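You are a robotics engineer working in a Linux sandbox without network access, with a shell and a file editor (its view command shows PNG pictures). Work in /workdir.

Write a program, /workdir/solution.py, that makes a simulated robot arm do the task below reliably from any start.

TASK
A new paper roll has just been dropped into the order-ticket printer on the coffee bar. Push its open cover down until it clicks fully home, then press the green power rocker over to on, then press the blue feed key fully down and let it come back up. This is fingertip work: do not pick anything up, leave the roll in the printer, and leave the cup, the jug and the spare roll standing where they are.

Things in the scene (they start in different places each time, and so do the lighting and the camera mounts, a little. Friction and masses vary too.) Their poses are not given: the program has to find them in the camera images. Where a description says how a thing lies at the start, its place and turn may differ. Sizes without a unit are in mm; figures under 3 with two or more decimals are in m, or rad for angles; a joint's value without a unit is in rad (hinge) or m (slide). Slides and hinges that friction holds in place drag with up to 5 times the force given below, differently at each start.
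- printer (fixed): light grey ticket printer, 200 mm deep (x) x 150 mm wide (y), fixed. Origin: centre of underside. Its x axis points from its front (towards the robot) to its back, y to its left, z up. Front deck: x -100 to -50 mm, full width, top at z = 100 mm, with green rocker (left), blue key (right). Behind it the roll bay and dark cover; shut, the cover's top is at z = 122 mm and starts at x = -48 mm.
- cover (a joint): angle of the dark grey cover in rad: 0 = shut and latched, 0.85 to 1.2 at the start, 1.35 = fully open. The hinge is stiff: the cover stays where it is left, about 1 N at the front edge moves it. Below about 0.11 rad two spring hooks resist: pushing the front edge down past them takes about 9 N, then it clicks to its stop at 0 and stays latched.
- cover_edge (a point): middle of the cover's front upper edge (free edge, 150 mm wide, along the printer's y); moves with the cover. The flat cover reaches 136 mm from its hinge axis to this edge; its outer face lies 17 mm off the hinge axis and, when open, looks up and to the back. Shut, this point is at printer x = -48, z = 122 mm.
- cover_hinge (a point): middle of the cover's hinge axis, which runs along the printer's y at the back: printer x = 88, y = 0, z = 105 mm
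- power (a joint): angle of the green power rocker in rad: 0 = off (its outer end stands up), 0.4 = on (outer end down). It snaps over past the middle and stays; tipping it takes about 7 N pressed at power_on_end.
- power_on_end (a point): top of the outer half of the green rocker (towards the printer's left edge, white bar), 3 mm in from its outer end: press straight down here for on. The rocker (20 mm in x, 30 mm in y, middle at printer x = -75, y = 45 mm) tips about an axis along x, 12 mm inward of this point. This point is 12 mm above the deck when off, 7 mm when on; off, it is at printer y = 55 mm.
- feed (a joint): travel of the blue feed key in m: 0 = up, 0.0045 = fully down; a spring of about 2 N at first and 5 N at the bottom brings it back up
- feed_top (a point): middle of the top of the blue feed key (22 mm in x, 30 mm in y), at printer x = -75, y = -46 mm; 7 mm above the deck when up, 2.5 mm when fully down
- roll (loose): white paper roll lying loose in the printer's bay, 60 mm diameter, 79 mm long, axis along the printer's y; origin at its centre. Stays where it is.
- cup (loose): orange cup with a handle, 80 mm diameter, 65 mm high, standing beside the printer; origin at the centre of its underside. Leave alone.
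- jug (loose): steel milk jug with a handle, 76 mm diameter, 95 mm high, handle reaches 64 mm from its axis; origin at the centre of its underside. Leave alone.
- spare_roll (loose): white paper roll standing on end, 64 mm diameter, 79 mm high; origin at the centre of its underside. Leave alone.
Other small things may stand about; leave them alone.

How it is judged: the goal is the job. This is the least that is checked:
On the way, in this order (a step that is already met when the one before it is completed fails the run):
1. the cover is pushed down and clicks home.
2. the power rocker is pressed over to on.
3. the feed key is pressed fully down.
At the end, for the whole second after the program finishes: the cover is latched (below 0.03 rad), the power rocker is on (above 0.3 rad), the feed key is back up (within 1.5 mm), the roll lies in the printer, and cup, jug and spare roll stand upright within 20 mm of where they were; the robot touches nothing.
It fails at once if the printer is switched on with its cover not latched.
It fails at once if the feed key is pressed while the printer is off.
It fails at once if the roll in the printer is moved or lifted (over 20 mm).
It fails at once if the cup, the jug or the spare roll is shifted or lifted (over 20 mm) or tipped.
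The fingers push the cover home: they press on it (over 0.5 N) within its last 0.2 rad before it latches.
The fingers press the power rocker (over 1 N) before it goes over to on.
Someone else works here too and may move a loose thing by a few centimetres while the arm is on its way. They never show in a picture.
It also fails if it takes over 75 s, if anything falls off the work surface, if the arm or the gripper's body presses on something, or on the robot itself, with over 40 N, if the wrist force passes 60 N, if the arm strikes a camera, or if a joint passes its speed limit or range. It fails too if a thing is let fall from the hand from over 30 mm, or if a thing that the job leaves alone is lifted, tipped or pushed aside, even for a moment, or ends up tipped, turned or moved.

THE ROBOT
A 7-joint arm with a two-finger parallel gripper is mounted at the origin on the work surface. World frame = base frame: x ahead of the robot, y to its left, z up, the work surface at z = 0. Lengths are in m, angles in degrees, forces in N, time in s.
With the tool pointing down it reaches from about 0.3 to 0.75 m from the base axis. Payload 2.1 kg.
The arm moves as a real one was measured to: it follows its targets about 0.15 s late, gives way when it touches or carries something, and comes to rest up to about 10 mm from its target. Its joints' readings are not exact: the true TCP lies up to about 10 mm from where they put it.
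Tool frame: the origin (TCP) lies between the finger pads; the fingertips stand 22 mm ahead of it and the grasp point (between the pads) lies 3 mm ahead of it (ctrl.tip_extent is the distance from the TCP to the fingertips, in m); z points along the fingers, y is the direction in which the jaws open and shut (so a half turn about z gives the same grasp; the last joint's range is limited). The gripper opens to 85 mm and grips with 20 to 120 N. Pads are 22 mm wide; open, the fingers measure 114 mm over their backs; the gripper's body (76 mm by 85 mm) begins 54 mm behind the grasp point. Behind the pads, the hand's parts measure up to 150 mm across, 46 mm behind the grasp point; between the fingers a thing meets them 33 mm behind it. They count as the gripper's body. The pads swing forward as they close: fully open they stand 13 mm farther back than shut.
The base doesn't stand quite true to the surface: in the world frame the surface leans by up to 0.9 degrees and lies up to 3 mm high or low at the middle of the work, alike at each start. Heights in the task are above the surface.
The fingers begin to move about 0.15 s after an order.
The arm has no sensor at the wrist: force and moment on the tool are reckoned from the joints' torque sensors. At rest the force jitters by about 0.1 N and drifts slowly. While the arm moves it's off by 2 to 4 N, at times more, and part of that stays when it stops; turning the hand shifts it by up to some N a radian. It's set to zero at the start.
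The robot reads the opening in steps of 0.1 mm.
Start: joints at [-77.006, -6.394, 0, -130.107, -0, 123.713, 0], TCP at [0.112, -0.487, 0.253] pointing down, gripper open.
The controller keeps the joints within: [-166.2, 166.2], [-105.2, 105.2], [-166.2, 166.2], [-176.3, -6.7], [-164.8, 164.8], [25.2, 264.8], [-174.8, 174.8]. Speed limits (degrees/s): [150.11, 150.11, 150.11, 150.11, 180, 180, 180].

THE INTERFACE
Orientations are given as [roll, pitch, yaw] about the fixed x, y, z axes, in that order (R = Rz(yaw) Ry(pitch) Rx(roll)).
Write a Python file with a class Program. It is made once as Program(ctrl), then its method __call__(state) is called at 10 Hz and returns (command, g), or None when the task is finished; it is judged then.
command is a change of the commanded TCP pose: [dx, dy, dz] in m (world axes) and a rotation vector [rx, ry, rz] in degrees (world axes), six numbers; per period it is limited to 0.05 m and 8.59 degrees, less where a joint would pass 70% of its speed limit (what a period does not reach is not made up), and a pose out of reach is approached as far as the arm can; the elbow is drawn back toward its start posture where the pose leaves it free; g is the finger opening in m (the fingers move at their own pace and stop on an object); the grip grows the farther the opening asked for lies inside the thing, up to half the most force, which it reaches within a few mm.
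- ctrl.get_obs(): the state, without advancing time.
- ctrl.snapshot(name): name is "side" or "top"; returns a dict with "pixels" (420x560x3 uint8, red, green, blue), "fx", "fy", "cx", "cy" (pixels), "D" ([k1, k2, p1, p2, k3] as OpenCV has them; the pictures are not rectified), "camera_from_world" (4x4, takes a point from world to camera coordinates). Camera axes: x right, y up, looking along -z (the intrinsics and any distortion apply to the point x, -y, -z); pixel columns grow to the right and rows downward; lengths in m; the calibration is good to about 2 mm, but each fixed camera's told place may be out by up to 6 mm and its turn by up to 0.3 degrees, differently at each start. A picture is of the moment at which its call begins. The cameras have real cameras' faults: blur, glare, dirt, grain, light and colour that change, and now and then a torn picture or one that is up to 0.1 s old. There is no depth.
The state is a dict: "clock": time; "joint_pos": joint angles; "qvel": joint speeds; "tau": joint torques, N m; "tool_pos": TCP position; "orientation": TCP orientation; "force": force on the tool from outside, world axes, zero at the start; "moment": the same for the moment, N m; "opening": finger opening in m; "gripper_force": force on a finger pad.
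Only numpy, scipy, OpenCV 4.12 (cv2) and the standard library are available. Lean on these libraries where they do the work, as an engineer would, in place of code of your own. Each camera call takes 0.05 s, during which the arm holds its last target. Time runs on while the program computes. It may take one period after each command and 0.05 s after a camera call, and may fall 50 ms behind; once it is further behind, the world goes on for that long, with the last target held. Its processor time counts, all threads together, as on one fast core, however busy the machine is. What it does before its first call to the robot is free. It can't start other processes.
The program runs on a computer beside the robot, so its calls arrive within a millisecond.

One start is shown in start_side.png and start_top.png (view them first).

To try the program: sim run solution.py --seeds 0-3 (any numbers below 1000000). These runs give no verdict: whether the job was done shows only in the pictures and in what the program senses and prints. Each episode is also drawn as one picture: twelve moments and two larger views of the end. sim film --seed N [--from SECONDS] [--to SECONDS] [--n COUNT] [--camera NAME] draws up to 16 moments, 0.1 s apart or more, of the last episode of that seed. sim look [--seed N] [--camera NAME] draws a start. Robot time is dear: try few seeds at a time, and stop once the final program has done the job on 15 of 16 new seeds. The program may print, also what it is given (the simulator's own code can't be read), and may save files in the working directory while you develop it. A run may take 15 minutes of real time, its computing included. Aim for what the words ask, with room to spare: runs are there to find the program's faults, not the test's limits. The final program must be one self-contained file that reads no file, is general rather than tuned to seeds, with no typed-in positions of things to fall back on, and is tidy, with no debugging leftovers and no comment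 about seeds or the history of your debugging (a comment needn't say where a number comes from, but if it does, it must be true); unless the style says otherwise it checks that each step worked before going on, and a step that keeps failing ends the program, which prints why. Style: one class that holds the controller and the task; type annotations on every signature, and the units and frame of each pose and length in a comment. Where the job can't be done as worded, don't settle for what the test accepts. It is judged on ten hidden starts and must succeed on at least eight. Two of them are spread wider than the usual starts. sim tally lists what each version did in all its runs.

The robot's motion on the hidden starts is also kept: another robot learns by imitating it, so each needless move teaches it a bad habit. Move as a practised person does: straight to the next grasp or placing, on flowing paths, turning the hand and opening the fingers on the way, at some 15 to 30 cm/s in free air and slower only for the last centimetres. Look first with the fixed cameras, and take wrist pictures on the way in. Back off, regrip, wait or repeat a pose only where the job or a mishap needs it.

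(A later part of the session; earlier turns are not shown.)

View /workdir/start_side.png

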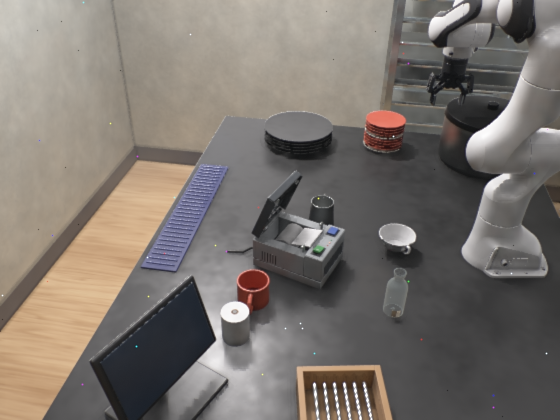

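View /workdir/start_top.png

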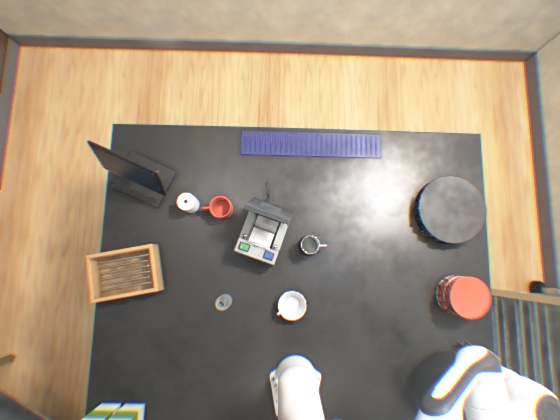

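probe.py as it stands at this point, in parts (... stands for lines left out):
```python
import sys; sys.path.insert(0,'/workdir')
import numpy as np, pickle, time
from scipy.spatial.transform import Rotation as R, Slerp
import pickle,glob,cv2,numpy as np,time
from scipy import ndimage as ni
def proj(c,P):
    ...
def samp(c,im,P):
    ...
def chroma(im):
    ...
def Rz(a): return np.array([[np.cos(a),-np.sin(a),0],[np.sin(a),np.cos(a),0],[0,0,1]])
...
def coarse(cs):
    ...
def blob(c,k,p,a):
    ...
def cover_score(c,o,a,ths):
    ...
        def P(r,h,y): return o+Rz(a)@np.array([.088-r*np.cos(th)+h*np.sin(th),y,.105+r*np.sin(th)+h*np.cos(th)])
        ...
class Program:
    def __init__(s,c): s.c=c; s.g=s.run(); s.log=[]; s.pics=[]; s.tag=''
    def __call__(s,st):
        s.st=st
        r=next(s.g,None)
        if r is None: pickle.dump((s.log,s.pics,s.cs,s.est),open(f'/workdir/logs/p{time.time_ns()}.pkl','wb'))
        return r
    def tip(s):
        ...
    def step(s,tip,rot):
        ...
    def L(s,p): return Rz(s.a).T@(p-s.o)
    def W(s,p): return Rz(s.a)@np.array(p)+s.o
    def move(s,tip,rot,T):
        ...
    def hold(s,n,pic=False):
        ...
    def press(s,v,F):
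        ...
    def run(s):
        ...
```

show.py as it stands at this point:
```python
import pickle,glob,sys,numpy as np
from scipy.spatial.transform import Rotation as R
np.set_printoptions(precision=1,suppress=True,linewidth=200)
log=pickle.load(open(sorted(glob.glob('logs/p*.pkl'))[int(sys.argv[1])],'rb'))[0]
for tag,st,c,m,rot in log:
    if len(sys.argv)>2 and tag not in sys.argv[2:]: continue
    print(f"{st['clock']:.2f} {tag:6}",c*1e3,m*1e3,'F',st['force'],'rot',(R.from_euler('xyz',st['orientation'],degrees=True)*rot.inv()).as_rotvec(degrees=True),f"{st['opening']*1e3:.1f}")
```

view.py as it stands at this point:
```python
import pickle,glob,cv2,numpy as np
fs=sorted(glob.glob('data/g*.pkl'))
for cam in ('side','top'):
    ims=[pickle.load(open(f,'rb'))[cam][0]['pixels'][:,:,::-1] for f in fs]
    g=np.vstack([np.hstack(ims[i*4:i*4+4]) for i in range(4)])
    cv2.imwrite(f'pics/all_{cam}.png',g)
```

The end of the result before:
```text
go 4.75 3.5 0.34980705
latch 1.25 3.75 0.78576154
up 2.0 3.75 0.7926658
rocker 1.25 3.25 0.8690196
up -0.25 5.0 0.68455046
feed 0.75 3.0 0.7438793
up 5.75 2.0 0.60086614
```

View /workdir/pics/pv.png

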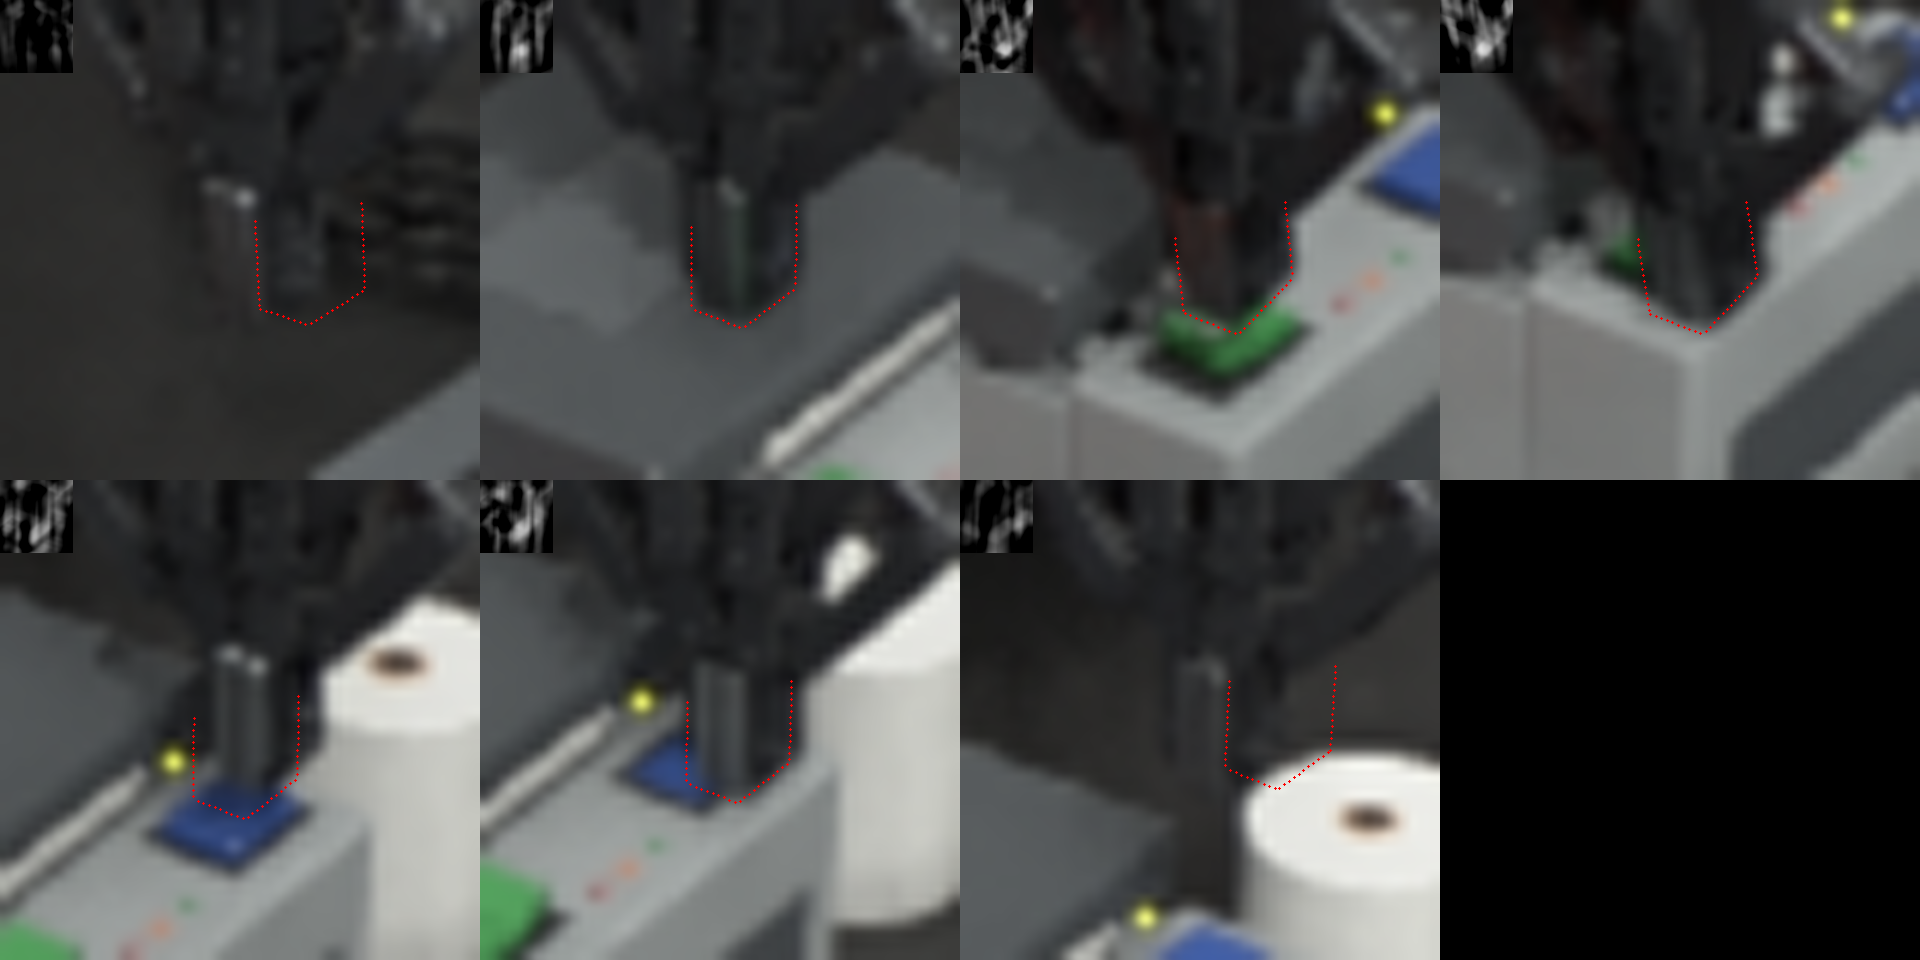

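```bash
cd /workdir; cat > solution.py <<'E'
"""Shut a ticket printer's cover, switch it on and press its feed key, with shut fingers.

The two fixed cameras find the printer by its green and blue buttons. Pushing the cover home
gives the printer's height as the joints read it, and the side camera then shows where the
fingertip really is, which takes the cameras' and the joints' errors out of the button presses.

Units are m, rad, N and s. Frames: "world" is the robot's base frame, "printer" has its origin
at the centre of the printer's underside (x to its back, y to its left, z up), and "tool" is the
hand's frame. "Tip" is the middle of the end face of the shut fingers.
"""
from collections import deque
from collections.abc import Generator, Sequence
from itertools import product
from typing import Any

import cv2
import numpy as np
from scipy import ndimage
from scipy.interpolate import PchipInterpolator
from scipy.spatial.transform import Rotation

Picture = dict[str, Any]  # a camera snapshot
Command = tuple[np.ndarray, float]  # change of TCP pose (m, degrees; world), finger opening (m)
Motion = Generator[Command, None, Any]
Waypoint = tuple[np.ndarray, Rotation, float]  # tip (m, world), hand (world), speed to it (m/s)

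# The printer (m, printer frame).
GREEN = np.array([-0.075, 0.0445, 0.107])  # middle of what the cameras see of the rocker
BLUE = np.array([-0.075, -0.046, 0.1055])  # middle of what the cameras see of the feed key
HINGE = np.array([0.088, 0.0, 0.105])
COVER_LENGTH = 0.136  # hinge axis to front edge
COVER_FACES = (0.017, -0.003)  # outer and inner face, off the hinge axis
COVER_HALF_WIDTH = 0.075
COVER_SHUT_Z = 0.122
COVER_START = (0.85, 1.2)  # rad, range of the cover's angle at the start

# Where the tip goes (m, printer frame).
PUSH_RADIUS = 0.118  # from the hinge axis, along the cover
ROCKER_SPOT = np.array([-0.075, 0.055, 0.113])  # first touch
ROCKER_ON_Z = (0.1035, 0.1105)  # where the tip comes to rest on a rocker that is on
ROCKER_LEAN = 0.2  # rad; the tip's face then matches the rocker's slope when on
KEY_SPOT = np.array([-0.076, -0.046, 0.107])  # first touch
KEY_DOWN_Z = (0.1012, 0.1045)  # where the tip comes to rest on a key that is fully down
NUDGES = ((0, 0, 0), (0, 0.006, 0), (0.007, 0, 0), (-0.007, 0, 0), (0, -0.007, 0))  # one a try

# The hand and its motion.
TIP_HALF = (0.011, 0.0075)  # m, half size of the tip's face along tool x and y
PERIOD = 0.1  # s
TRAVEL_SPEED, HOP_SPEED, PUSH_SPEED = 0.28, 0.18, 0.13  # m/s
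LATCH_SPEED, PRESS_SPEED = 0.035, 0.02  # m/s
ACCELERATION = 0.7  # m/s^2
LATCH_FORCE, ROCKER_FORCE, KEY_FORCE = 22.0, 14.0, 10.0  # N, well above what each one takes
BLOCKED_FORCE = 35.0  # N


class Program:
    """Holds the controller and runs the task, one command a call."""

    def __init__(self, ctrl: Any) -> None:
        self.ctrl = ctrl
        self.state: dict[str, Any] = {}
        self.tip_offset = np.array([0.0, 0.0, ctrl.tip_extent])  # m, tool frame
        self.sent_tcp = np.zeros(3)  # m, world: the commanded TCP position
        self.sent_hand = Rotation.identity()  # world: the commanded orientation
        self.goals: deque[np.ndarray] = deque(maxlen=3)  # m, world: the last goals of the tip
        self.trim = np.zeros(3)  # m, world: added to the goal to make up for joint friction
        self.origin = np.zeros(3)  # m, world as the joints read it: the printer's origin
        self.turn = Rotation.identity()  # printer axes to world axes
        self.side_origin: np.ndarray | None = None  # m, world as the side camera sees it
        self.first_origin = np.zeros(3)  # m, world: the origin from both cameras together
        self.upright = Rotation.identity()  # world: hand pointing down, jaws along printer x
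        self.sightings: list[tuple[Picture, np.ndarray, Rotation]] = []  # with tip and hand
        self.task = self.run()

    def __call__(self, state: dict[str, Any]) -> Command | None:
        self.state = state
        return next(self.task, None)

    # ---------------------------------------------------------------- the task

    def run(self) -> Motion:
        """Do the three steps; a step that keeps failing ends the program."""
        tip, self.sent_hand = self.pose(self.state)
        self.sent_tcp = np.array(self.state["tool_pos"])
        self.goals.extend([tip] * 3)
        try:
            cover_angle = self.find_printer()
            yield from self.shut_cover(cover_angle)
            yield from self.switch_on()
            yield from self.feed_paper()
            print("Done: cover latched, power on, feed key pressed and released.")
        except RuntimeError as failure:
            print(f"Stopped: {failure}")
        if self.goals[-1] is not tip:
            yield from self.withdraw()

    def shut_cover(self, angle: float) -> Motion:
        """Reach over the cover (open by `angle`), swing it down and push it past its hooks."""
        for extra_force in (0.0, 8.0):
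            yield from self.follow(self.cover_path(angle), LATCH_SPEED)
            spot = self.push_point(0.0)
            height, travel = yield from self.press(spot, self.upright, LATCH_SPEED,
                                                   LATCH_FORCE + extra_force, depth=0.016)
            if abs(height - COVER_SHUT_Z) < 0.016 and (travel > 0.005 or extra_force):
                self.origin[2] += height - COVER_SHUT_Z
                self.sight_tip(pictures=2)
                return
            yield from self.withdraw()
            angle = 0.3 if height > COVER_SHUT_Z - 0.016 else COVER_START[1]
        raise RuntimeError("the cover did not click home.")

    def switch_on(self) -> Motion:
        """Press the rocker's outer half until it snaps over."""
        hand = self.turn * Rotation.from_rotvec([-ROCKER_LEAN, 0, 0]) * self.turn.inv() * self.upright
        for nudge in NUDGES:
            spot = ROCKER_SPOT + nudge
            yield from self.hop(spot, hand)
            height, travel = yield from self.press(spot, hand, PRESS_SPEED, ROCKER_FORCE,
                                                   depth=0.016, pictures=2)
            # Farther out on the rocker, resting this low shows that it is on even without a snap.
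            if ROCKER_ON_Z[0] < height < ROCKER_ON_Z[1] and (travel > 0.003 or nudge[1] > 0):
                return
            print(f"The rocker did not snap over (tip at {height * 1e3:.1f} mm).")
            self.sight_tip(pictures=2)
        raise RuntimeError("the power rocker would not go on; the feed key is left alone.")

    def feed_paper(self) -> Motion:
        """Press the feed key down to its stop."""
        for nudge in NUDGES:
            spot = KEY_SPOT + nudge
            yield from self.hop(spot, self.upright)
            height, _ = yield from self.press(spot, self.upright, PRESS_SPEED, KEY_FORCE, depth=0.012)
            if KEY_DOWN_Z[0] < height < KEY_DOWN_Z[1]:
                return
            print(f"The feed key did not reach its stop (tip at {height * 1e3:.1f} mm).")
            self.sight_tip(pictures=2)
        raise RuntimeError("the feed key would not go fully down.")

    # ---------------------------------------------------------------- paths

    def to_world(self, point: np.ndarray) -> np.ndarray:
        """A point (m) from the printer frame to the world frame."""
        return self.origin + self.turn.apply(point)

    def to_printer(self, point: np.ndarray) -> np.ndarray:
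        """A point (m) from the world frame to the printer frame."""
        return self.turn.inv().apply(point - self.origin)

    @staticmethod
    def cover_point(angle: float, along: float, off: float, y: float = 0.0) -> np.ndarray:
        """The point (m, printer) `along` the cover and `off` its hinge axis (m), at `angle`."""
        return HINGE + Rotation.from_euler("y", angle).apply([-along, y, off])

    def push_point(self, angle: float) -> np.ndarray:
        """The tip (m, printer) when its front edge rests on the cover at `angle`."""
        return self.cover_point(angle, PUSH_RADIUS, COVER_FACES[0]) + [TIP_HALF[1], 0, 0]

    def cover_path(self, angle: float) -> list[Waypoint]:
        """Over the cover's edge, down behind it and round its hinge to just above the hooks."""
        behind = self.to_world(self.push_point(angle + 0.27))
        outward = np.append(behind[:2], 0.0)
        reach = np.linalg.norm(outward)
        # Near the end of its reach the arm points the fingers outward rather than stretch straight.
        lean = np.cross(outward / reach, [0, 0, 1]) * np.interp(reach, (0.68, 0.8), (0.0, 0.28))
        way = behind - self.goals[-1]
        over = behind - way * min(0.5, 0.06 / np.linalg.norm(way))
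        over[2] = self.to_world(self.cover_point(angle, COVER_LENGTH, COVER_FACES[0]))[2] + 0.032
        hand = Rotation.from_rotvec(lean) * self.upright
        path = [(over, hand, TRAVEL_SPEED), (behind, hand, HOP_SPEED)]
        for share in np.linspace(1, 0, 6):
            hand = Rotation.from_rotvec(lean * share) * self.upright
            tip = self.push_point(0.2 + share * (angle - 0.2))
            path.append((self.to_world(tip), hand, PUSH_SPEED))
        return path

    def hop(self, spot: np.ndarray, hand: Rotation) -> Motion:
        """Lift off and arch over to just above `spot` (m, printer), arriving on the way down."""
        start = self.to_printer(self.let_up())
        above = spot + [0, 0, 0.008]
        top = max(start[2] + 0.016, spot[2] + 0.024)
        rise, fall = start + 0.12 * (above - start), start + 0.92 * (above - start)
        rise[2], fall[2] = top - 0.002, top - 0.002
        yield from self.follow([(self.to_world(rise), self.sent_hand, HOP_SPEED),
                                (self.to_world(fall), hand, HOP_SPEED),
                                (self.to_world(above), hand, HOP_SPEED)], PRESS_SPEED, trim=True)

    def withdraw(self) -> Motion:
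        """Lift the fingers well clear of whatever they touch."""
        clear = self.let_up() + [0, 0, 0.06]
        yield from self.follow([(clear, self.sent_hand, HOP_SPEED)], 0.0, guard=False)
        for _ in range(3):
            yield self.command(clear, self.sent_hand)

    # ---------------------------------------------------------------- the controller

    def pose(self, state: dict[str, Any]) -> tuple[np.ndarray, Rotation]:
        """The tip's position (m) and the hand's orientation in the world, as the joints read."""
        hand = Rotation.from_euler("xyz", state["orientation"], degrees=True)
        return state["tool_pos"] + hand.apply(self.tip_offset), hand

    def command(self, goal: np.ndarray, hand: Rotation, trim: Sequence[float] = (0, 0, 0)) -> Command:
        """Send the tip to `goal` (m, world), trimming away its error along the chosen axes."""
        due = (self.goals[0] + self.goals[1]) / 2  # the tip runs 2.5 periods behind its goals
        self.trim += 0.25 * np.multiply(trim, due - self.pose(self.state)[0])
        self.trim = np.clip(self.trim, -0.02, 0.02)
        tcp = goal + self.trim - hand.apply(self.tip_offset)
        change = np.append(tcp - self.sent_tcp, (hand * self.sent_hand.inv()).as_rotvec(degrees=True))
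        self.sent_tcp, self.sent_hand = tcp, hand
        self.goals.append(goal)
        return change, 0.0

    def let_up(self) -> np.ndarray:
        """Make the tip's present place (m, world) the goal, which takes the load off it."""
        tip = self.pose(self.state)[0]
        self.goals.extend([tip] * 3)
        self.trim[:] = 0.0
        return tip

    def follow(self, path: Sequence[Waypoint], end_speed: float, trim: bool = False,
               guard: bool = True) -> Motion:
        """Move the tip along a smooth curve through `path`, arriving at `end_speed` (m/s)."""
        tips = np.array([self.goals[-1]] + [tip for tip, _, _ in path])
        turns = np.array([np.zeros(3)] + [(hand * self.sent_hand.inv()).as_rotvec() for _, hand, _ in path])
        knots = np.append(0.0, np.cumsum(np.linalg.norm(np.diff(tips, axis=0), axis=1)))
        curve = PchipInterpolator(knots, np.hstack([self.to_printer(tips), turns]))

        along = np.linspace(0.0, knots[-1], 400)
        first, second = curve(along, 1)[:, :3], curve(along, 2)[:, :3]
        rate = np.linalg.norm(first, axis=1) + 1e-6
        bend = np.linalg.norm(np.cross(first, second), axis=1) / rate**3 + 1e-6
        length = np.cumsum(rate) * along[1]
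        limit = np.array([speed for _, _, speed in path])[np.searchsorted(knots[1:-1], along)]
        limit = np.minimum(limit, np.maximum(np.sqrt(ACCELERATION / bend), 0.06))
        limit[0], limit[-1] = 0.0, end_speed
        gaps = np.abs(length[:, None] - length)
        speed = np.sqrt(np.min(limit**2 + 2 * ACCELERATION * gaps, axis=1))
        times = np.append(0.0, np.cumsum(2 * np.diff(length) / (speed[1:] + speed[:-1])))

        start_hand = self.sent_hand
        ticks = np.linspace(0.0, times[-1], int(np.ceil(times[-1] / PERIOD)) + 1)[1:]
        for count, point in enumerate(curve(np.interp(ticks, times, along))):
            lifted = count > 3  # by now the load of the last press is gone
            if guard and lifted and np.linalg.norm(self.state["force"]) > BLOCKED_FORCE:
                raise RuntimeError("the hand ran into something.")
            yield self.command(self.to_world(point[:3]), Rotation.from_rotvec(point[3:]) * start_hand,
                               (trim and lifted,) * 3)

    def press(self, spot: np.ndarray, hand: Rotation, speed: float, force: float, depth: float,
              pictures: int = 0) -> Motion:
        """Go down on `spot` (m, printer) until the tip stands still under `force` (N).

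        Gives up `depth` (m) below the spot. Returns the height at which the tip ended (m, printer)
        and how far it went on after it was first held up (m), which shows a click or a snap.
        """
        rest = float(np.clip(self.state["force"][2], -3.0, 1.0))  # N, the reading with no load
        last = self.to_printer(self.pose(self.state)[0])[2]
        held_at = None
        for count in range(50):
            if count < pictures:
                self.sight_tip(pictures=1)
            tip, target = self.pose(self.state)[0], self.to_world(spot)
            height = self.to_printer(tip)[2]
            load, sink, last = self.state["force"][2] - rest, last - height, height
            if held_at is None and load > 4.0 and sink < 0.5 * speed * PERIOD and count:
                held_at = height
            if (load > force and sink < 0.0004 and count) or height < spot[2] - depth:
                break
            free = height > spot[2] + 0.001 and load < 4.0 and held_at is None
            goal = self.goals[-1].copy()
            if free:
                goal[:2] += np.clip(target[:2] - goal[:2], -0.004, 0.004)
            astray = free and count < 12 and np.linalg.norm(target[:2] - tip[:2]) > 0.005
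            if load <= force and not (astray and goal[2] < target[2] + 0.005):
                goal[2] -= speed * PERIOD
            yield self.command(goal, hand, (free, free, 0))
        return height, 0.0 if held_at is None else held_at - height

    # ---------------------------------------------------------------- seeing

    @staticmethod
    def project(picture: Picture, points: np.ndarray) -> np.ndarray:
        """The pixels (column, row) at which `points` (m, world; any shape) are seen."""
        pose = np.diag([1.0, -1.0, -1.0]) @ picture["camera_from_world"][:3]
        lens = np.array([[picture["fx"], 0, picture["cx"]], [0, picture["fy"], picture["cy"]], [0, 0, 1]])
        pixels, _ = cv2.projectPoints(points.reshape(-1, 3), cv2.Rodrigues(pose[:, :3])[0],
                                      pose[:, 3].copy(), lens, picture["D"])
        return pixels.reshape(*points.shape[:-1], 2).astype(np.float32)

    @staticmethod
    def sample(image: np.ndarray, pixels: np.ndarray) -> np.ndarray:
        """The image's values at a two-dimensional array of pixels."""
        return cv2.remap(image, pixels.astype(np.float32), None, cv2.INTER_LINEAR,
                         borderMode=cv2.BORDER_REPLICATE)

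    def tints(self, picture: Picture, points: np.ndarray) -> tuple[np.ndarray, np.ndarray]:
        """How green and how blue the picture is at a grid of `points` (m, world)."""
        red, green, blue = cv2.split(self.sample(picture["pixels"], self.project(picture, points)))
        return green - np.maximum(red, blue) / 2 - (red + blue) / 4, blue - (red + green) / 2

    def steady_picture(self, name: str) -> Picture:
        """The median of three pictures, which damps grain and drops a torn one."""
        shots = [self.ctrl.snapshot(name) for _ in range(3)]
        a, b, c = (shot["pixels"] for shot in shots)
        median = np.maximum(np.minimum(a, b), np.minimum(np.maximum(a, b), c))
        return {**shots[0], "pixels": median.astype(np.float32)}

    def find_printer(self) -> float:
        """Set the printer's pose from both cameras and return its cover's angle."""
        for _ in range(3):
            pictures = [self.steady_picture("top"), self.steady_picture("side")]
            origin, turn = self.search_buttons(pictures)
            seen = [[self.locate_button(picture, tint, origin + turn.apply(button), turn)
                     for tint, button in enumerate((GREEN, BLUE))] for picture in pictures]
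            spans = [green - blue for green, blue in seen if green is not None and blue is not None]
            spans = [span for span in spans if abs(np.hypot(*span[:2]) - (GREEN - BLUE)[1]) < 0.007]
            if spans:
                break
        else:
            raise RuntimeError("the printer's buttons are not to be seen.")
        span = np.mean(spans, axis=0)
        yaw = np.arctan2(-span[0], span[1])
        self.turn = Rotation.from_euler("z", yaw)

        origins, angles = [], []
        for picture, places in zip(pictures, seen):
            votes = [place - self.turn.apply(button)
                     for place, button in zip(places, (GREEN, BLUE)) if place is not None]
            if votes:
                origins.append(np.mean(votes, axis=0))
                angles.append(self.measure_cover(picture, origins[-1]))
                if picture is pictures[1]:
                    self.side_origin = origins[-1]
        self.first_origin = np.mean(origins, axis=0)
        self.origin = self.first_origin.copy()

        # Of the two ways to lay the jaws along printer x, take the nearer that the last joint allows.
        bearing = np.arctan2(self.origin[1], self.origin[0])
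        quarter = -np.pi / 2 if bearing - yaw < np.radians(65) else np.pi / 2
        self.upright = Rotation.from_euler("xyz", [np.pi, 0.0, yaw + quarter])
        # Taking the cover for more open than it is does no harm: the fingers start behind it.
        sure = len(angles) == 2 and np.ptp(angles) < 0.18
        return max(angles) if sure else COVER_START[1]

    def search_buttons(self, pictures: Sequence[Picture]) -> tuple[np.ndarray, Rotation]:
        """A rough origin (m, world) and turn of the printer: the best green spot beside a blue one."""
        cell = 0.004  # m
        x, y = np.meshgrid(np.arange(0.2, 0.8, cell), np.arange(-0.5, 0.5, cell), indexing="ij")
        grid = np.dstack([x, y, np.full_like(x, GREEN[2])])  # m, world: the arm's reach ahead
        spots = [[cv2.dilate(cv2.morphologyEx(cv2.GaussianBlur(tint, (0, 0), 1.5), cv2.MORPH_TOPHAT,
                                              np.ones((11, 11))), np.ones((5, 5)))
                  for tint in self.tints(picture, grid)] for picture in pictures]
        found = []
        for yaw in np.radians(np.arange(-88, 89, 4)):
            turn = Rotation.from_euler("z", yaw)
            rows, columns, _ = turn.apply(GREEN - BLUE) / cell
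            shift = np.array([[1, 0, columns], [0, 1, rows]])
            score = sum(np.sqrt(np.minimum(green, cv2.warpAffine(blue, shift, blue.shape[::-1])))
                        for green, blue in spots)
            _, best, _, (column, row) = cv2.minMaxLoc(cv2.GaussianBlur(score, (0, 0), 1.5))
            found.append((best, grid[row, column] - turn.apply(GREEN), turn))
        return max(found, key=lambda entry: entry[0])[1:]

    def locate_button(self, picture: Picture, tint: int, near: np.ndarray,
                      turn: Rotation) -> np.ndarray | None:
        """The middle (m, world) of the green (0) or blue (1) button `near` a point, if seen whole."""
        x, y = np.mgrid[-30:31, -30:31] * 0.001
        patch = np.dstack([x, y, np.zeros_like(x)]) @ turn.as_matrix().T  # m, world axes
        for _ in range(2):
            strength = self.tints(picture, near + patch)[tint]
            strength -= np.median(strength)
            inner = cv2.blur(strength, (27, 19))[12:-12, 12:-12]
            _, peak, _, (column, row) = cv2.minMaxLoc(inner)
            if peak < 6.0:
                return None
            weight = np.clip((strength / peak - 0.3) / 0.4, 0.0, 1.0)
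            labels, _ = ndimage.label(weight)
            weight *= labels == labels[row + 12, column + 12]
            if not weight.any():
                return None
            near = near + np.average(patch.reshape(-1, 3), axis=0, weights=weight.ravel())
        return near if 450 < weight.sum() < 1150 else None  # mm^2

    def measure_cover(self, picture: Picture, origin: np.ndarray) -> float:
        """The cover's angle at which its outline best fits the picture; `origin` in m, world."""
        outer, inner = COVER_FACES
        left, right, front = COVER_HALF_WIDTH, -COVER_HALF_WIDTH, COVER_LENGTH
        edges = [((front, outer, right), (front, outer, left)), ((front, inner, right), (front, inner, left)),
                 ((0.03, outer, left), (front, outer, left)), ((0.03, inner, left), (front, inner, left)),
                 ((0.03, outer, right), (front, outer, right))]
        shade = np.log(picture["pixels"].mean(axis=2) + 20)
        angles = np.arange(COVER_START[0], COVER_START[1] + 0.01, 0.02)
        scores = np.zeros(len(angles))
        for (index, angle), edge in product(enumerate(angles), edges):
            ends = origin + self.turn.apply([self.cover_point(angle, *end) for end in edge])
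            start, end = self.project(picture, ends)
            line = np.linspace(start, end, 29)[2:-2]
            across = (end - start)[::-1] * [-1, 1] / np.linalg.norm(end - start)
            one, other = self.sample(shade, np.array([line + across, line - across]))
            scores[index] += np.sqrt(abs(np.median(one - other)))
        return float(angles[scores.argmax()])

    def sight_tip(self, pictures: int) -> None:
        """Take side pictures of the fingertip and move the printer's origin to agree with all so far.

        Each candidate origin says how far the joints' reading lies from what the side camera
        sees, and so where the dark outline of the fingers must be in each picture.
        """
        if self.side_origin is None:
            return
        x, y = np.mgrid[-24:25, -24:25].reshape(2, -1) * 0.001  # m, world axes
        origins = np.column_stack([self.first_origin[0] + x, self.first_origin[1] + y,
                                   np.full_like(x, self.origin[2])])
        for _ in range(pictures):
            tip, hand = self.pose(self.ctrl.get_obs())
            self.sightings.append((self.ctrl.snapshot("side"), tip, hand))
        fit = np.mean([self.outline_fit(picture, tip + self.side_origin - origins, hand)
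                       for picture, tip, hand in self.sightings[-4:]], axis=0)
        best = np.argmax(fit - 0.15 * (x**2 + y**2) / 0.02**2)
        self.origin[:2] = origins[best, :2] if fit[best] > 0.4 else self.first_origin[:2]

    def outline_fit(self, picture: Picture, tips: np.ndarray, hand: Rotation) -> np.ndarray:
        """For each of `tips` (m, world), how much darker the fingers' outline is inside (-1 to 1)."""
        middle = tips.mean(axis=0)
        pads = np.array(list(product((-TIP_HALF[0], TIP_HALF[0]), (-TIP_HALF[1], TIP_HALF[1]),
                                     (-0.024, 0.0))))  # m, tool axes, from the tip
        centre = self.project(picture, middle)
        hull = cv2.convexHull(self.project(picture, middle + hand.apply(pads)) - centre)[:, 0]
        downward = -hull.mean(axis=0) / np.linalg.norm(hull.mean(axis=0))
        inside, outside = [], []
        for start, end in zip(hull, np.roll(hull, -1, axis=0)):
            size = np.linalg.norm(end - start)
            normal = (end - start)[::-1] * [1, -1] / size
            if normal @ downward > -0.25:  # the other edges lie against the hand
                for point in np.linspace(start, end, int(1.5 * size) + 2)[1:-1]:
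                    inside.append(point - normal)
                    outside.append(point + normal)
        shade = np.log(picture["pixels"].max(axis=2).astype(np.float32) + 10)
        centres = self.project(picture, tips)[:, None]
        contrast = self.sample(shade, centres + outside) - self.sample(shade, centres + inside)
        return np.tanh(contrast / 0.35).mean(axis=1)
E
cat > devtail.py <<'E'

import pickle, time
_P = Program
class Program(_P):
    def __init__(s, ctrl):
        super().__init__(ctrl); s.log=[]; s.tag='go'; s.extra=[]; s.notes=[]
    def __call__(s, st):
        t=time.process_time(); r=super().__call__(st); t=time.process_time()-t
        tip,hand=s.pose(st)
        s.log.append((s.tag,st,s.to_printer(s.goals[-1]),s.to_printer(tip),s.sent_hand,s.trim.copy(),t))
        if r is None:
            s.extra.append((s.ctrl.snapshot('side'),s.ctrl.snapshot('top')))
            pickle.dump((s.log,s.sightings,s.extra,s.origin,s.first_origin,s.side_origin,s.turn,s.notes),open(f'/workdir/logs/p{time.time_ns()}.pkl','wb'))
        return r
    def find_printer(s):
        a=super().find_printer(); print('printer',s.origin.round(3),s.turn.as_rotvec(degrees=True)[2].round(1),'cover',round(a,2)); return a
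    def press(s,spot,*a,**k):
        s.tag='press'; r=yield from super().press(spot,*a,**k); s.tag='move'
        print(f"t {s.state['clock']:.1f} press h {r[0]*1e3:.1f} travel {r[1]*1e3:.1f} F {s.state['force'].round(1)} xyerr",((s.to_printer(s.pose(s.state)[0])-spot)[:2]*1e3).round(1))
        if spot[0]<-.06: s.notes.append((s.ctrl.snapshot('side'),*s.pose(s.ctrl.get_obs())))
        return r
    def sight_tip(s,pictures):
        super().sight_tip(pictures); print('  origin shift',((s.origin-s.first_origin)*1e3).round(1))
E
cat > show.py <<'E'
import pickle,glob,sys,numpy as np
from scipy.spatial.transform import Rotation as R
np.set_printoptions(precision=1,suppress=True,linewidth=200)
log=pickle.load(open(sorted(glob.glob('logs/p*.pkl'))[int(sys.argv[1])],'rb'))[0]
t0=float(sys.argv[2]) if len(sys.argv)>2 else 0
for tag,st,c,m,rot,trim,t in log:
    if st['clock']<t0: continue
    print(f"{st['clock']:.2f} {tag:5}",c*1e3,m*1e3,'F',st['force'],'trim',trim*1e3,f"{t:.2f}" if t>.03 else '')
E
cat > off.py <<'E'
import pickle,glob,numpy as np,time,solution as S
class C:
    tip_extent=.022
    def __init__(s,d): s.d=d;s.i=0
    def snapshot(s,n): s.i+=1; return s.d[n][s.i%3]
for f in sorted(glob.glob('data/g*.pkl')):
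    d=pickle.load(open(f,'rb'));p=S.Program(C(d));t=time.process_time();a=p.find_printer()
    print(p.origin.round(4),(p.side_origin-p.origin).round(4),p.turn.as_rotvec(degrees=True)[2].round(1),round(a,2),round(time.process_time()-t,2))
E
python off.py; cat solution.py devtail.py > dev.py; sim run dev.py --seeds 0; python show.py -1
```

```text
[ 0.55   -0.0418  0.    ] [-0.0009  0.0042  0.    ] -28.6 0.87 0.11
[0.5438 0.0501 0.    ] [ 0.0005 -0.0035  0.    ] 35.2 1.11 0.1
[ 0.5739  0.0214 -0.    ] [0.0016 0.0009 0.    ] -24.2 1.05 0.09
[0.6131 0.0048 0.    ] [0.001  0.0015 0.    ] -19.6 1.11 0.1
[0.5412 0.0459 0.    ] [0.001  0.0018 0.    ] -9.6 0.97 0.1
[ 0.5229 -0.1798  0.    ] [ 0.0014 -0.0029  0.    ] 0.4 0.85 0.09
[0.5684 0.0626 0.    ] [0.0026 0.0016 0.    ] -40.4 0.93 0.12
[ 0.6014 -0.0865  0.    ] [-0.0005 -0.0017  0.    ] -13.2 1.09 0.11
[ 0.5134 -0.144   0.    ] [-0.0011  0.0089  0.    ] -15.7 1.13 0.11
[0.4891 0.102  0.    ] [-0.0008 -0.0052  0.    ] 8.1 0.93 0.1
[0.6404 0.1145 0.    ] [ 0.0029 -0.0043  0.    ] -31.5 1.07 0.12
[0.5169 0.0267 0.    ] [ 0.0084 -0.0016  0.    ] -31.3 1.19 0.1
[ 0.5444 -0.1424  0.    ] [0.0033 0.0019 0.    ] -5.8 0.95 0.1
[0.5561 0.1141 0.    ] [-0.0041 -0.0035  0.    ] 1.8 0.95 0.11
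[0.546 0.041 0.   ] [ 0.0036 -0.0026  0.    ] 32.0 0.97 0.09
[0.6287 0.0219 0.    ] [-0.0011 -0.0009  0.    ] -12.9 0.93 0.08
seed 0: ran (14.0 s)
  peaks (forces smoothed over 0.04 s; joint_speed as a share of its limit): {'wrist_N': 27.22, 'joint_speed': 0.32}
  printed:
    printer [ 0.55  -0.042 -0.   ] -28.6 cover 0.87
    t 5.3 press h 127.7 travel 12.0 F [-1.2 -1.2 23.8] xyerr [-2.2 -2.1]
      origin shift [ 4.  -4.   5.7]
      origin shift [ 3.  -2.   5.7]
      origin shift [ 4.  -4.   5.7]
    t 8.4 press h 106.6 travel 6.0 F [-4.3 -0.5 14.6] xyerr [-0.5  1.6]
    t 11.7 press h 102.8 travel 0.1 F [-3.6 -0.9 11.3] xyerr [ 0.7 -0.2]
    Done: cover latched, power on, feed key pressed and released.
seed 0 drawn, picture: /workdir/pics/film_18_0.png
1 run
0.00 go    [-169.8 -596.9  231.3] [-171.1 -600.1  231. ] F [0. 0. 0.] trim [0. 0. 0.] 0.12
0.40 go    [-166.1 -587.4  232.3] [-171.1 -600.1  231. ] F [-0.  -0.3  0. ] trim [0. 0. 0.] 
0.50 go    [-160.  -571.5  233.8] [-170.7 -599.7  230.9] F [-0.8 -0.8 -0.5] trim [0. 0. 0.] 
0.60 go    [-151.3 -549.2  235.9] [-167.7 -596.1  230.1] F [-1.8 -1.  -1.4] trim [0. 0. 0.] 
0.70 go    [-141.3 -523.5  238.1] [-160.4 -585.6  228.9] F [-2.8 -0.8 -1.6] trim [0. 0. 0.] 
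0.80 go    [-131.3 -497.7  240.1] [-149.5 -567.4  229.2] F [-1.3 -0.6 -1.2] trim [0. 0. 0.] 
0.90 go    [-121.3 -471.9  241.9] [-137.  -542.3  231.4] F [-0.1  0.  -1.7] trim [0. 0. 0.] 
1.00 go    [-111.3 -446.1  243.5] [-125.8 -514.2  234.8] F [-0.6 -0.2 -1.3] trim [0. 0. 0.] 
1.10 go    [-101.3 -420.3  245. ] [-116.4 -486.7  238. ] F [ 0.2 -0.1 -1.2] trim [0. 0. 0.] 
1.20 go    [ -91.3 -394.5  246.3] [-107.6 -460.4  240.4] F [ 1.1  0.2 -1.3] trim [0. 0. 0.] 
1.30 go    [ -81.3 -368.7  247.4] [ -98.4 -434.4  241.9] F [-0.9 -0.4 -0.2] trim [0. 0. 0.] 
1.40 go    [ -71.3 -342.9  248.4] [ -88.7 -408.3  243. ] F [ 0.4  1.3 -1.5] trim [0. 0. 0.] 
1.50 go    [ -61.3 -317.   249.2] [ -78.9 -382.   244. ] F [ 0.7  0.8 -0.8] trim [0. 0. 0.] 
1.60 go    [ -51.3 -291.2  249.9] [ -69.9 -355.6  244.2] F [ 1.6  0.4 -2. ] trim [0. 0. 0.] 
1.70 go    [ -41.2 -265.4  250.5] [ -61.9 -329.3  244.3] F [-0.4 -1.8 -0.9] trim [0. 0. 0.] 
1.80 go    [ -31.2 -239.5  250.9] [ -53.9 -303.6  246.2] F [ 1.6 -2.6 -1.4] trim [0. 0. 0.] 
1.90 go    [ -21.2 -213.7  251.3] [ -46.  -278.   249.3] F [ 1.6 -2.4 -1. ] trim [0. 0. 0.] 
2.00 go    [ -11.2 -187.9  251.5] [ -37.7 -252.3  251.7] F [ 0.1 -0.5 -2.5] trim [0. 0. 0.] 
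2.10 go    [  -1.2 -162.   251.7] [ -29.  -225.7  252.7] F [ 0.4 -1.5 -1.7] trim [0. 0. 0.] 
2.20 go    [   8.9 -136.2  251.8] [ -19.8 -198.5  252.9] F [ 0.1  0.2 -0.9] trim [0. 0. 0.] 
2.30 go    [  18.9 -110.4  251.9] [ -10.2 -171.1  252.9] F [ 0.9 -0.2 -1. ] trim [0. 0. 0.] 
2.40 go    [ 28.7 -85.  251.9] [  -0.5 -144.9  253.1] F [ 1.4 -1.  -1.7] trim [0. 0. 0.] 
2.50 go    [ 36.5 -64.8 251.9] [   9.6 -119.   253.3] F [ 2.2 -2.  -2.4] trim [0. 0. 0.] 
2.60 go    [ 42.3 -50.  251.3] [ 19.1 -93.4 253.4] F [ 2.1 -1.6 -1.9] trim [0. 0. 0.] 
2.70 go    [ 48.3 -34.4 246.4] [ 27.7 -70.4 253.2] F [ 1.6 -1.6 -1.9] trim [0. 0. 0.] 
2.80 go    [ 54.1 -19.4 238.6] [ 34.8 -52.6 252.2] F [ 2.1 -2.2 -0.7] trim [0. 0. 0.] 
2.90 go    [ 59.1  -6.5 229.1] [ 40.9 -38.2 249.5] F [ 2.7 -1.7 -0.1] trim [0. 0. 0.] 
3.00 go    [ 61.6  -0.3 221. ] [ 46.  -24.4 243.8] F [ 2.3 -1.7 -0.9] trim [0. 0. 0.] 
3.10 go    [ 58.6  -0.  216.1] [ 49.4 -11.3 234.9] F [ 2.5 -1.4 -0.2] trim [0. 0. 0.] 
3.20 go    [ 48.1  -0.  212.2] [ 51.7  -1.9 224.5] F [ 2.  -1.  -0.4] trim [0. 0. 0.] 
3.30 go    [ 35.8  -0.  207.8] [ 52.1   1.5 215.3] F [ 2.2 -0.8 -1.3] trim [0. 0. 0.] 
3.40 go    [ 24.8  -0.  201.1] [ 49.6   0.7 209.8] F [ 1.4 -1.9  0.3] trim [0. 0. 0.] 
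3.50 go    [ 14.9  -0.  192.8] [ 43.2   0.9 204.9] F [ 3.  -3.2  3.5] trim [0. 0. 0.] 
3.60 go    [  5.9  -0.  183.6] [ 37.7   0.9 201.3] F [ 6.3 -4.8  0.2] trim [0. 0. 0.] 
3.70 go    [ -2.   -0.  173.5] [ 30.    1.  195.3] F [ 7.4 -4.   0. ] trim [0. 0. 0.] 
3.80 go    [ -8.9   0.  162.6] [ 20.5   1.1 186.2] F [ 7.  -4.8  1.2] trim [0. 0. 0.] 
3.90 go    [-14.2   0.  151.5] [ 11.4   1.2 176.1] F [ 7.2 -3.4  1.2] trim [0. 0. 0.] 
4.00 go    [-16.8   0.  145.1] [  3.4   1.1 166. ] F [ 6.  -1.7  2.5] trim [0. 0. 0.] 
4.10 press [-21.6   0.5 141.6] [ -3.4   0.9 155.6] F [ 6.4 -2.8  1.8] trim [-1.9  0.8  0. ] 
4.20 press [-22.5   0.  138.1] [ -8.5   0.6 146.9] F [ 6.  -1.6  2.3] trim [-3.5  1.5  0. ] 
4.30 press [-22.5   0.  134.6] [-12.8   0.3 141.2] F [ 7.2 -3.1  0.3] trim [-4.9  2.2  0. ] 
4.40 press [-22.5   0.  131.1] [-14.3   0.3 139.8] F [ 6.  -3.7  1.6] trim [-6.6  3.2  0. ] 
4.50 press [-22.5   0.  127.6] [-14.8   0.3 139.7] F [ 8.2 -4.2  5.6] trim [-6.6  3.2  0. ] 
4.60 press [-22.5   0.  124.1] [-15.1   0.3 138.9] F [ 8.7 -4.3  6.2] trim [-6.6  3.2  0. ] 
4.70 press [-22.5   0.  120.6] [-16.3   0.2 136.2] F [ 7.8 -2.5  5.7] trim [-6.6  3.2  0. ] 
4.80 press [-22.5   0.  117.1] [-21.3  -1.1 131.4] F [ 4.5 -1.5  1.6] trim [-6.6  3.2  0. ] 
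4.90 press [-22.5   0.  113.6] [-24.6  -2.1 128.2] F [ 2.6 -0.9  7.6] trim [-6.6  3.2  0. ] 
5.00 press [-22.5   0.  110.1] [-24.7  -2.1 128. ] F [ 1.9 -1.6 12.4] trim [-6.6  3.2  0. ] 
5.10 press [-22.5   0.  106.6] [-24.7  -2.1 127.9] F [ 0.8 -1.5 16.9] trim [-6.6  3.2  0. ] 
5.20 press [-22.5   0.  103.1] [-24.7  -2.1 127.8] F [-0.6 -1.6 20.4] trim [-6.6  3.2  0. ] 
5.30 move  [-30.8   0.3 124.8] [-30.1  -0.5 122. ] F [-1.2 -1.2 23.8] trim [0. 0. 0.] 0.03
5.50 move  [-33.    3.  132.6] [-30.1  -0.5 122.2] F [-0.7 -1.1 19.7] trim [0. 0. 0.] 
5.60 move  [-36.1   6.8 136. ] [-29.7  -0.4 123. ] F [ 1.1 -1.  -0.1] trim [0. 0. 0.] 
5.70 move  [-42.1  14.2 136. ] [-29.4   0.2 123.8] F [ 2.  -3.1 -2.6] trim [0. 0. 0.] 
5.80 move  [-51.7  26.1 136. ] [-29.5   3.7 126.9] F [ 1.5 -1.9 -2. ] trim [-1.   0.9  1.9] 
5.90 move  [-62.   38.9 136. ] [-34.4  11.  129.8] F [ 1.6 -5.3 -0.5] trim [-2.   1.3  3.4] 
6.00 move  [-69.3  47.9 136. ] [-45.8  23.7 131.3] F [ 3.1 -2.3 -2.5] trim [-2.7  0.7  4.6] 
6.10 move  [-72.7  52.2 134.1] [-61.1  39.2 133.9] F [ 2.1 -0.6 -2. ] trim [-2.6 -1.3  5.1] 
6.20 move  [-74.4  54.2 125.8] [-75.   52.9 138.1] F [ 3.7 -0.2 -1.6] trim [-1.6 -4.5  4.6] 
6.30 move  [-75.  55. 121.] [-81.6  58.5 140.5] F [ 2.1  1.5 -1.2] trim [-0.3 -7.7  3.2] 
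6.40 press [-75.  55. 119.] [-79.2  54.  137.4] F [ 2.2 -0.6 -0.1] trim [ 1.1 -9.   3.2] 0.03
6.55 press [-75.  55. 117.] [-78.2  44.4 125.9] F [ 1.3 -1.9 -2. ] trim [ 3.1 -7.2  3.2] 0.05
6.70 press [-75.  55. 117.] [-77.3  44.6 120.9] F [ 2.5 -0.1 -2. ] trim [ 4.7 -4.9  3.2] 
6.80 press [-75.  55. 117.] [-76.7  47.3 121.1] F [-0.  -0.7 -2.2] trim [ 5.9 -3.2  3.2] 
6.90 press [-75.  55. 117.] [-75.5  49.5 121.6] F [ 0.9 -0.8 -0.7] trim [ 6.6 -2.   3.2] 
7.00 press [-75.  55. 115.] [-74.6  51.7 121.6] F [ 0.3 -1.4 -2.3] trim [ 6.9 -1.3  3.2] 
7.10 press [-75.  55. 113.] [-74.2  53.5 121.3] F [ 0.4 -1.1 -1.7] trim [ 6.9 -0.9  3.2] 
7.20 press [-75.  55. 111.] [-74.2  54.5 120.3] F [ 1.7 -0.2 -1.4] trim [ 6.8 -0.7  3.2] 
7.30 press [-75.  55. 109.] [-74.8  54.5 118.5] F [ 2.6 -2.4 -2. ] trim [ 6.8 -0.5  3.2] 
7.40 press [-75.  55. 107.] [-75.4  54.  116.4] F [ 2.7 -2.3 -1.5] trim [ 7.  -0.4  3.2] 
7.50 press [-75.  55. 105.] [-75.8  53.6 114.5] F [ 3.7 -1.7 -1.3] trim [ 7.4 -0.2  3.2] 
7.60 press [-75.  55. 103.] [-75.8  53.6 112.8] F [ 3.  -0.8  3.2] trim [ 7.4 -0.2  3.2] 
7.70 press [-75.  55. 101.] [-75.6  53.8 112.8] F [ 1.6 -0.6  2.6] trim [ 7.4 -0.2  3.2] 
7.80 press [-75.  55.  99.] [-75.7  53.7 112.7] F [1.8 0.  3.5] trim [ 7.4 -0.2  3.2] 
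7.90 press [-75.  55.  97.] [-75.7  53.7 112.6] F [2.2 0.1 5.4] trim [ 7.4 -0.2  3.2] 
8.00 press [-75.  55.  95.] [-75.7  53.7 112.5] F [2.  0.1 7. ] trim [ 7.4 -0.2  3.2] 
8.10 press [-75.  55.  93.] [-75.7  53.7 112.4] F [2.4 1.1 7.3] trim [ 7.4 -0.2  3.2] 
8.20 press [-75.  55.  91.] [-75.7  54.9 110.6] F [1.9 0.9 4.4] trim [ 7.4 -0.2  3.2] 
8.30 press [-75.  55.  91.] [-75.5  56.8 106.2] F [-6.5 -0.4 32.4] trim [ 7.4 -0.2  3.2] 
8.40 move  [-75.5  55.6 109.6] [-75.5  56.6 106.6] F [-4.3 -0.5 14.6] trim [0. 0. 0.] 
8.55 move  [-75.5  52.4 118.7] [-75.5  56.6 106.7] F [-3.5  0.3 14.5] trim [0. 0. 0.] 
8.65 move  [-75.6  47.3 127.6] [-75.6  56.7 107.4] F [-0.2 -1.   0.8] trim [0. 0. 0.] 
8.75 move  [-75.6  41.2 129. ] [-73.9  55.7 109.6] F [ 2.4 -0.2 -3.1] trim [0. 0. 0.] 
8.85 move  [-75.6  29.4 129. ] [-69.8  53.2 115.7] F [ 2.1 -0.4 -1.9] trim [-1.6 -0.   1.8] 
8.95 move  [-75.7  12.6 129. ] [-67.6  47.9 122.6] F [ 1.1 -2.  -1.4] trim [-3.8  0.1  3.3] 
9.05 move  [-75.8  -4.6 129. ] [-68.6  37.2 125.9] F [ 2.  -0.3 -2.8] trim [-5.6  0.6  4.1] 
9.15 move  [-75.9 -21.6 129. ] [-72.4  19.7 126.7] F [ 3.6  1.8 -1.4] trim [-6.1  1.2  4.6] 
9.25 move  [-75.9 -33.9 129. ] [-73.8  -0.9 127.1] F [ 3.1 -0.8 -1.1] trim [-6.   2.6  5.1] 
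9.35 move  [-76.  -40.1 127.6] [-74.8 -21.9 127.9] F [ 4.5 -1.6 -2.7] trim [-5.2  4.6  5.4] 
9.45 move  [-76.  -44.1 119.8] [-76.8 -38.4 129.2] F [ 1.7 -3.  -1. ] trim [-3.7  6.8  5.3] 
9.55 move  [-76. -46. 115.] [-79.9 -45.7 130.3] F [ 1.7 -3.  -0.8] trim [-1.8  8.3  4.8] 
9.65 press [-76. -46. 113.] [-82.8 -45.7 128.2] F [ 1.9 -3.2  0.2] trim [0.1 8.2 4.8] 
9.75 press [-76. -46. 111.] [-84.9 -45.8 123.4] F [ 2.3 -3.  -0.8] trim [2.2 7.3 4.8] 
9.85 press [-76. -46. 111.] [-84.8 -45.5 120.2] F [ 2.9 -1.8  0.7] trim [4.  6.2 4.8] 
9.95 press [-76. -46. 111.] [-83.5 -44.8 118.1] F [ 2.1 -2.9  1.4] trim [5.5 5.  4.8] 
10.05 press [-76. -46. 111.] [-82.4 -44.3 116.7] F [ 0.6 -1.7  0.1] trim [6.7 3.9 4.8] 
10.15 press [-76. -46. 111.] [-80.9 -43.6 116.7] F [ 2.6 -0.7  0.8] trim [7.5 2.8 4.8] 
10.25 press [-76. -46. 109.] [-79.  -43.2 117.3] F [ 2.1 -1.7 -0.6] trim [7.9 1.8 4.8] 
10.35 press [-76. -46. 107.] [-77.3 -43.7 117.4] F [ 1.8 -2.1 -0.1] trim [7.9 1.1 4.8] 
10.45 press [-76. -46. 105.] [-76.5 -44.7 116.6] F [ 2.1 -0.4 -0.6] trim [7.8 0.8 4.8] 
10.55 press [-76. -46. 103.] [-76.2 -45.6 114.7] F [ 1.5 -0.5 -0.2] trim [7.8 0.7 4.8] 
10.65 press [-76. -46. 101.] [-75.9 -46.1 112.4] F [ 2.8 -1.6  0.3] trim [7.8 0.7 4.8] 
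10.75 press [-76. -46.  99.] [-75.7 -46.2 110.2] F [ 1.9 -1.1  0.6] trim [7.8 0.8 4.8] 
10.85 press [-76. -46.  97.] [-75.4 -46.2 108.1] F [ 1.8 -0.6  1.4] trim [7.7 0.9 4.8] 
10.95 press [-76. -46.  95.] [-75.4 -46.2 106.7] F [ 1.3 -0.5  1.8] trim [7.7 0.9 4.8] 
11.05 press [-76. -46.  93.] [-75.3 -46.2 106. ] F [ 1.4 -0.8  2.1] trim [7.7 0.9 4.8] 
11.15 press [-76. -46.  91.] [-75.3 -46.2 105.1] F [ 0.3 -1.2  2.2] trim [7.7 0.9 4.8] 
11.25 press [-76. -46.  89.] [-75.3 -46.2 103.8] F [-0.6 -1.4  2.7] trim [7.7 0.9 4.8] 
11.35 press [-76. -46.  87.] [-75.2 -46.2 102.9] F [-4.1 -0.9  8.8] trim [7.7 0.9 4.8] 
11.45 press [-76. -46.  85.] [-75.2 -46.2 102.9] F [-3.6 -1.1  9.2] trim [7.7 0.9 4.8] 
11.55 press [-76. -46.  83.] [-75.2 -46.2 102.9] F [-3.5 -0.9  9.4] trim [7.7 0.9 4.8] 
11.65 move  [-75.3 -46.2 106.2] [-75.3 -46.2 102.8] F [-3.6 -0.9 11.3] trim [0. 0. 0.] 
11.80 move  [-75.3 -46.2 116.3] [-75.3 -46.2 102.7] F [-3.7 -0.5 13.1] trim [0. 0. 0.] 
11.90 move  [-75.3 -46.2 132.8] [-75.1 -46.3 103.5] F [-0.3  0.3  1.7] trim [0. 0. 0.] 
12.00 move  [-75.3 -46.2 149.2] [-73.6 -46.  107. ] F [ 0.4 -1.3 -1.6] trim [0. 0. 0.] 
12.10 move  [-75.3 -46.2 159.4] [-70.2 -45.6 116.3] F [ 1.9 -1.6 -2.2] trim [0. 0. 0.] 
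12.20 move  [-75.3 -46.2 162.8] [-67.8 -45.3 132.1] F [ 2.1 -0.6 -1.4] trim [0. 0. 0.] 
12.30 move  [-75.3 -46.2 162.8] [-67.5 -45.1 149.3] F [ 2.2 -0.8 -0.9] trim [0. 0. 0.] 
12.40 move  [-75.3 -46.2 162.8] [-69.3 -45.4 160.1] F [ 1.  -1.7 -1. ] trim [0. 0. 0.] 
12.50 move  [-75.3 -46.2 162.8] [-70.8 -45.8 163. ] F [ 4.2 -1.3 -0.8] trim [0. 0. 0.] 
12.60 move  [-75.3 -46.2 162.8] [-71.7 -46.3 162.2] F [ 4.  -0.7 -1.2] trim [0. 0. 0.]
```

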